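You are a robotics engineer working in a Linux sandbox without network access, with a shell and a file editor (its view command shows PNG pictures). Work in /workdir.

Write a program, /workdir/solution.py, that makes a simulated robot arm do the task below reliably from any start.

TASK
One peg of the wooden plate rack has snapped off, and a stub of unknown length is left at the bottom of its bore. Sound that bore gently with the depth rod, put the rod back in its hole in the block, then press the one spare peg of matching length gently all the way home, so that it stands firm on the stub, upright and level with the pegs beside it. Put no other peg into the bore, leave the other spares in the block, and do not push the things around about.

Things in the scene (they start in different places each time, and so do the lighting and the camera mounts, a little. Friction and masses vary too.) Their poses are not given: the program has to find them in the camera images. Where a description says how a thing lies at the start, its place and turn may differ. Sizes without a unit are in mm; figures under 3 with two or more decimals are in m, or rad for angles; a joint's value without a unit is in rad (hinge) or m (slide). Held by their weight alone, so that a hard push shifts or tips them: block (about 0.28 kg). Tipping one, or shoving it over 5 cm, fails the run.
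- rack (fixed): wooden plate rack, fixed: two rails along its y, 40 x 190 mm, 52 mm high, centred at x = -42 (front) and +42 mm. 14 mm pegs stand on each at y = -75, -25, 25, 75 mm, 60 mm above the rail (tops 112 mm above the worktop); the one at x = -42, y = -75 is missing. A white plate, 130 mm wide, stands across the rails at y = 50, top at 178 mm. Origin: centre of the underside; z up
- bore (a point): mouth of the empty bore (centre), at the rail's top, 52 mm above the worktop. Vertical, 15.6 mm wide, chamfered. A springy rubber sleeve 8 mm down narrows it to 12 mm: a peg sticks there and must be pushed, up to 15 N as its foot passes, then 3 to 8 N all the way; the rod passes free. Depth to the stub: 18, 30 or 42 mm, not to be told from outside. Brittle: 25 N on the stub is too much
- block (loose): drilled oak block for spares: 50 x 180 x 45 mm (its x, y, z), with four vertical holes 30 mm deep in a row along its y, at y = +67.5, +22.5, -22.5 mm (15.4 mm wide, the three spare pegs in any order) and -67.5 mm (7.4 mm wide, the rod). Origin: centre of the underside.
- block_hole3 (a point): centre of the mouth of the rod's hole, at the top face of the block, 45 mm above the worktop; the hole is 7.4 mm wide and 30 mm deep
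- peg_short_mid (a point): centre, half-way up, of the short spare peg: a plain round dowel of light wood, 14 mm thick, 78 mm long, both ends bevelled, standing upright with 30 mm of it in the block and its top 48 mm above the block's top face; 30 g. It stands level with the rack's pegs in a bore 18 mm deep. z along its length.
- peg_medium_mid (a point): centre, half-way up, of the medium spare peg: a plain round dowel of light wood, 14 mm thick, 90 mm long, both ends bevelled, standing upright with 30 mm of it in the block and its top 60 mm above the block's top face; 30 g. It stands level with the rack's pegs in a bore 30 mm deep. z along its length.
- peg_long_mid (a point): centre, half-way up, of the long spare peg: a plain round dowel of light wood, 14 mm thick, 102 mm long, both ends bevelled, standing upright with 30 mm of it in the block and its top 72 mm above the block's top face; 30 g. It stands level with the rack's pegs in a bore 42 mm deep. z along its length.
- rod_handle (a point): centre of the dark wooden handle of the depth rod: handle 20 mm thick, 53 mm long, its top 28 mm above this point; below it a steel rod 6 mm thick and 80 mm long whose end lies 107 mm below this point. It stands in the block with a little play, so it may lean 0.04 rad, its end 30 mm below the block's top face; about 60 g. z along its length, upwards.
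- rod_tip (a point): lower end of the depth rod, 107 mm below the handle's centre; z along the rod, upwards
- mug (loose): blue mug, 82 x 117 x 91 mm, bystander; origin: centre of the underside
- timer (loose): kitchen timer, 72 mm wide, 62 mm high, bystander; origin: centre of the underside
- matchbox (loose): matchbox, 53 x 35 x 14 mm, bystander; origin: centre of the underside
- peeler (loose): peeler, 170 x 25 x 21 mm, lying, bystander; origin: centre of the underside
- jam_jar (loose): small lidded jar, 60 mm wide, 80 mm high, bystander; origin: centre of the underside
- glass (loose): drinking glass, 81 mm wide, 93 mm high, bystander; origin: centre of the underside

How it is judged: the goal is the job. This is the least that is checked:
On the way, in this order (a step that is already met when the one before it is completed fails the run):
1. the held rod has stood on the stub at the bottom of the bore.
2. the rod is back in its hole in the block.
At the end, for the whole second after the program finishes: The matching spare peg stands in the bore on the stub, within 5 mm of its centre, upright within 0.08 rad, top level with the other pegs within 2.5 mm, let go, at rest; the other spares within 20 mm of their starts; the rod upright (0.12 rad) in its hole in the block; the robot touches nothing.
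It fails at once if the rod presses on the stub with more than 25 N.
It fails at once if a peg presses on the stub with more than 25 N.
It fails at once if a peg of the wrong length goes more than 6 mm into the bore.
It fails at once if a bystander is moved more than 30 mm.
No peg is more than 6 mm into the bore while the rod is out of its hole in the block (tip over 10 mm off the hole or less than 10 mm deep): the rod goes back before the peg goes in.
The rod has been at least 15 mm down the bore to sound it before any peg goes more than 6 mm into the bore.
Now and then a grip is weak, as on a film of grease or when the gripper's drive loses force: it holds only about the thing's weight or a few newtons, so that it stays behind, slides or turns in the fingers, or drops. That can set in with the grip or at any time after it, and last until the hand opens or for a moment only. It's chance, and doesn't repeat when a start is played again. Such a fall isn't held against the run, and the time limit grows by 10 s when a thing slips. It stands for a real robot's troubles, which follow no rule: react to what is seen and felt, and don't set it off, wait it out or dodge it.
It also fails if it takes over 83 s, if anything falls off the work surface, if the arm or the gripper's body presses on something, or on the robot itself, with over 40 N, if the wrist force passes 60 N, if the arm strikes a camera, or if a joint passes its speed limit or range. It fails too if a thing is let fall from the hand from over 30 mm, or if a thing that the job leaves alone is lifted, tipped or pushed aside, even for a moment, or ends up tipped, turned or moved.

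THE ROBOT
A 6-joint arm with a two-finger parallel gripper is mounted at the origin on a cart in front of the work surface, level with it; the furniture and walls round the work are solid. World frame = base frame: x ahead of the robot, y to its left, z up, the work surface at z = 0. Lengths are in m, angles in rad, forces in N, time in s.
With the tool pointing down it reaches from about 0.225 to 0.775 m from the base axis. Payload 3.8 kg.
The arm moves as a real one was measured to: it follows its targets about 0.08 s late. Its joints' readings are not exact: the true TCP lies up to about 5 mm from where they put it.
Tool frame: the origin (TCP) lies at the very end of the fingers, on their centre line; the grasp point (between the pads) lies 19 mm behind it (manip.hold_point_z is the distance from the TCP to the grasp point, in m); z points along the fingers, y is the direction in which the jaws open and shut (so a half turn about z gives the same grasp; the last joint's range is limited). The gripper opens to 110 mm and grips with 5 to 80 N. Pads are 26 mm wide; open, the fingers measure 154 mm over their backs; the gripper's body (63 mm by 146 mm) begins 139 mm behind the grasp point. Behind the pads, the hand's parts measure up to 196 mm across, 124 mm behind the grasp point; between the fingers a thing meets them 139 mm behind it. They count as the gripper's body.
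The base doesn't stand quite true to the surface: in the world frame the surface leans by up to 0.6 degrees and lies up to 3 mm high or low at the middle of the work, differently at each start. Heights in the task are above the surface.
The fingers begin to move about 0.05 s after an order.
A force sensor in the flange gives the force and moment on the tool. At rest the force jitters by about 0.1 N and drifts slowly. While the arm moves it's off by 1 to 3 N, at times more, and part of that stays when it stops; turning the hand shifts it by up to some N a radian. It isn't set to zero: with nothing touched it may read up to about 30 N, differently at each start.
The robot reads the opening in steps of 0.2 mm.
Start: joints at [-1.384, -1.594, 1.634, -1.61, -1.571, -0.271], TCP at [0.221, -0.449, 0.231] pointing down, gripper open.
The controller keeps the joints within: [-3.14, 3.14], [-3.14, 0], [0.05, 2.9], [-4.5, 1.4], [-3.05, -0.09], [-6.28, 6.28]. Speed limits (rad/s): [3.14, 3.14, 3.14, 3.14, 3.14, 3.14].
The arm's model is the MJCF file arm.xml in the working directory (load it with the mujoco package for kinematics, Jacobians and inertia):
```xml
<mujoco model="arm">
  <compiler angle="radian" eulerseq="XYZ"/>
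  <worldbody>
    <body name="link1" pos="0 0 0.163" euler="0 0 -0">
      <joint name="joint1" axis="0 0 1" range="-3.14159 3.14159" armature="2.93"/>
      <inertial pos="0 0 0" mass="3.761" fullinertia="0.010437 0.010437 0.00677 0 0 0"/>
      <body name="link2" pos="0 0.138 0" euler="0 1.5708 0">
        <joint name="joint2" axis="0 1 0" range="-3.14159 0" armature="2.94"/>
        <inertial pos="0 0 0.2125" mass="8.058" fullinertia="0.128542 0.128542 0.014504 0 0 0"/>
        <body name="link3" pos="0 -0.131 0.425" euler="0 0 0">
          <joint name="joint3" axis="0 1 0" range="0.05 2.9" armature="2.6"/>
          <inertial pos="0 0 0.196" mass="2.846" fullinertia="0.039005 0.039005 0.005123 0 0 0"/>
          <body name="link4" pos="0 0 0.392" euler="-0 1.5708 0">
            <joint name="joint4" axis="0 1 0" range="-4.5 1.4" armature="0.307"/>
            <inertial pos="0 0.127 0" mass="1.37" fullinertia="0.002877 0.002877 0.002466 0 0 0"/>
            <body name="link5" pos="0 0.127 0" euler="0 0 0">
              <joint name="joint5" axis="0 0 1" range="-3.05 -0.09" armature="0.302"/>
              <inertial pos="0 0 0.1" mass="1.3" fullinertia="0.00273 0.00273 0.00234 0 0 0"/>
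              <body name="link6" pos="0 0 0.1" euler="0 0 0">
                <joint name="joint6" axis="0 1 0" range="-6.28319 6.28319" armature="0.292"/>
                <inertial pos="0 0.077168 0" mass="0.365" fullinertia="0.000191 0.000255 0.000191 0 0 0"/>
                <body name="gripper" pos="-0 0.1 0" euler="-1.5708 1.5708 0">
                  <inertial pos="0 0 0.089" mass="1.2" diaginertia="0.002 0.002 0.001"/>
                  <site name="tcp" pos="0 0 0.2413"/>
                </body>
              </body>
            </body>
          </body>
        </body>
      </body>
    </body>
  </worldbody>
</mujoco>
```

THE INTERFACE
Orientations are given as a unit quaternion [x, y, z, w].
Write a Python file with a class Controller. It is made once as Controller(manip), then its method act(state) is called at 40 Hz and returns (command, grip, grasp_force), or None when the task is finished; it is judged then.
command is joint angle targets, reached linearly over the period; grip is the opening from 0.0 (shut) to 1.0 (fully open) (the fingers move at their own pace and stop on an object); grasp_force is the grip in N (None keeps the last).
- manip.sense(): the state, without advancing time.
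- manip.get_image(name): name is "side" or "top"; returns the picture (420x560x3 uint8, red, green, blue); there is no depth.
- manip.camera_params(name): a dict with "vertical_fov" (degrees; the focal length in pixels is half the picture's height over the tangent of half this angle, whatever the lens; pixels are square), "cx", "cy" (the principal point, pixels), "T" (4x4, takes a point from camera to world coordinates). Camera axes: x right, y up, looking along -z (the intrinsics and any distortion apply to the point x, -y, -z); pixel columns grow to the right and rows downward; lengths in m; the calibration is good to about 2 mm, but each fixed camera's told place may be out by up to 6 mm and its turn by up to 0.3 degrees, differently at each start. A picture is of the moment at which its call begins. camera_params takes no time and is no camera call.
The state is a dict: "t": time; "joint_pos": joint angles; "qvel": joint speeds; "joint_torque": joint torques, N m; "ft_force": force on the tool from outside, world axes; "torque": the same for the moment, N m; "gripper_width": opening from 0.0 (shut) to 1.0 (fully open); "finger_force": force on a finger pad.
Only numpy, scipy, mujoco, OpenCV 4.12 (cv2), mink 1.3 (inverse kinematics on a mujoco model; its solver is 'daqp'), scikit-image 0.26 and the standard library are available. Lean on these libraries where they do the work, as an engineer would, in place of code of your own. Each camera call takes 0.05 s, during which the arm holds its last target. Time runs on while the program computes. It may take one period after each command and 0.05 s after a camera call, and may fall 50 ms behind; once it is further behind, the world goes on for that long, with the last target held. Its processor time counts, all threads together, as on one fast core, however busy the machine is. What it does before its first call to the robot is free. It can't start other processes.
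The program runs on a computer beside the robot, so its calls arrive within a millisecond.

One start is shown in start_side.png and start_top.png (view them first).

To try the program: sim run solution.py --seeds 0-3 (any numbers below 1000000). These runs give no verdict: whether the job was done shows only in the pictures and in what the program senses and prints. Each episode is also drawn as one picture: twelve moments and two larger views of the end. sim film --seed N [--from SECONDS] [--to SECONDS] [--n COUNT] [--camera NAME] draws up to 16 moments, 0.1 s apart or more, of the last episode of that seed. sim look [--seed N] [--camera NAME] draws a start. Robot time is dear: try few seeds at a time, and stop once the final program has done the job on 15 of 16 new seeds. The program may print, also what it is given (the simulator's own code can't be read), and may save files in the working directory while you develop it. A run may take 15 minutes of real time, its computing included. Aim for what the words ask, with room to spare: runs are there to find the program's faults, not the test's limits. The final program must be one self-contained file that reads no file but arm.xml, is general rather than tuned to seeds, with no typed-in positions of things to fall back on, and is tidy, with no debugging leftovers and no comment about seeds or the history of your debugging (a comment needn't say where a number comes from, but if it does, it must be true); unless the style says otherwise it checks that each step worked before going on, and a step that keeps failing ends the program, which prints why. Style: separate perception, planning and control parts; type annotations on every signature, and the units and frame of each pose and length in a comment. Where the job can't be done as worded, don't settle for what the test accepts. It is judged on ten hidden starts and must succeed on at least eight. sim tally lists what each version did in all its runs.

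View /workdir/start_side.png

View /workdir/start_top.png

```bash
cd /workdir; ls -la; sim --help; sim run --help; sim look --help; sim film --help; nproc; python -V
```

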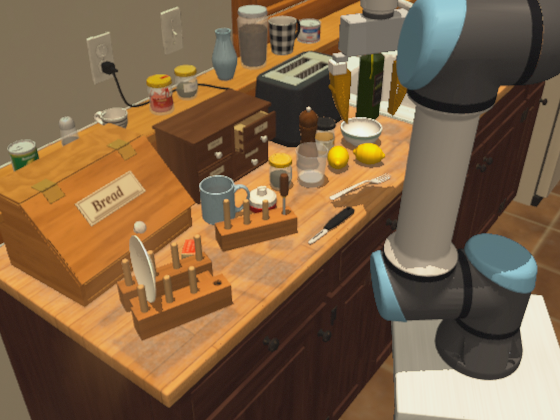

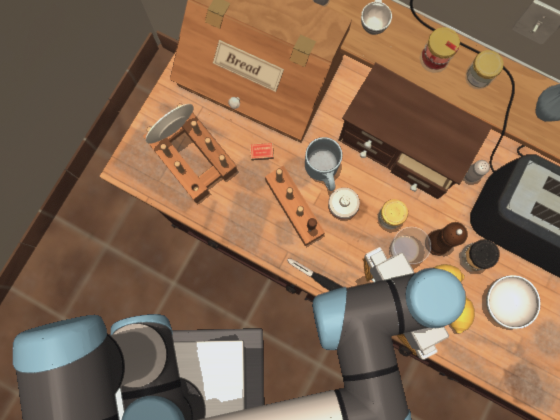

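```text
total 636
drwxr-xr-x  3 agent agent   4096 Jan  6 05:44 .
drwxr-xr-x 23 root  root    4096 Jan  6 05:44 ..
-rw-r--r--  1 agent agent   1907 Jan  1  1970 arm.xml
drwxr-xr-x  2 agent agent   4096 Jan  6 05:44 pics
-rw-r--r--  1 agent agent 320635 Jan  1  1970 start_side.png
-rw-r--r--  1 agent agent 309692 Jan  1  1970 start_top.png
usage: sim [-h] {run,look,film,tally} ...

positional arguments:
  {run,look,film,tally}

options:
  -h, --help            show this help message and exit
usage: sim run [-h] [--seeds SEEDS] [--film] program

positional arguments:
  program

options:
  -h, --help     show this help message and exit
  --seeds SEEDS
  --film
usage: sim look [-h] [--seed SEED] [--camera CAMERA]

options:
  -h, --help       show this help message and exit
  --seed SEED
  --camera CAMERA
usage: sim film [-h] [--seed SEED] [--from START] [--to STOP] [--n N]
                [--camera CAMERA]

options:
  -h, --help       show this help message and exit
  --seed SEED
  --from START
  --to STOP
  --n N
  --camera CAMERA
4
Python 3.13.15
```

```bash
cd /workdir; for s in 0 1 2 3; do sim look --seed $s; done; sim look --seed 0 --camera top; ls -la pics; sim tally
```

```text
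picture: /workdir/pics/look_1.png
picture: /workdir/pics/look_2.png
picture: /workdir/pics/look_3.png
picture: /workdir/pics/look_4.png
picture: /workdir/pics/look_5.png
total 1572
drwxr-xr-x 2 agent agent   4096 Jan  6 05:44 .
drwxr-xr-x 3 agent agent   4096 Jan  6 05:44 ..
-rw-r--r-- 1 agent agent 318608 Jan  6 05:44 look_1.png
-rw-r--r-- 1 agent agent 320559 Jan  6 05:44 look_2.png
-rw-r--r-- 1 agent agent 323423 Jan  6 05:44 look_3.png
-rw-r--r-- 1 agent agent 320061 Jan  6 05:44 look_4.png
-rw-r--r-- 1 agent agent 308696 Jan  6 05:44 look_5.png
no runs yet
```

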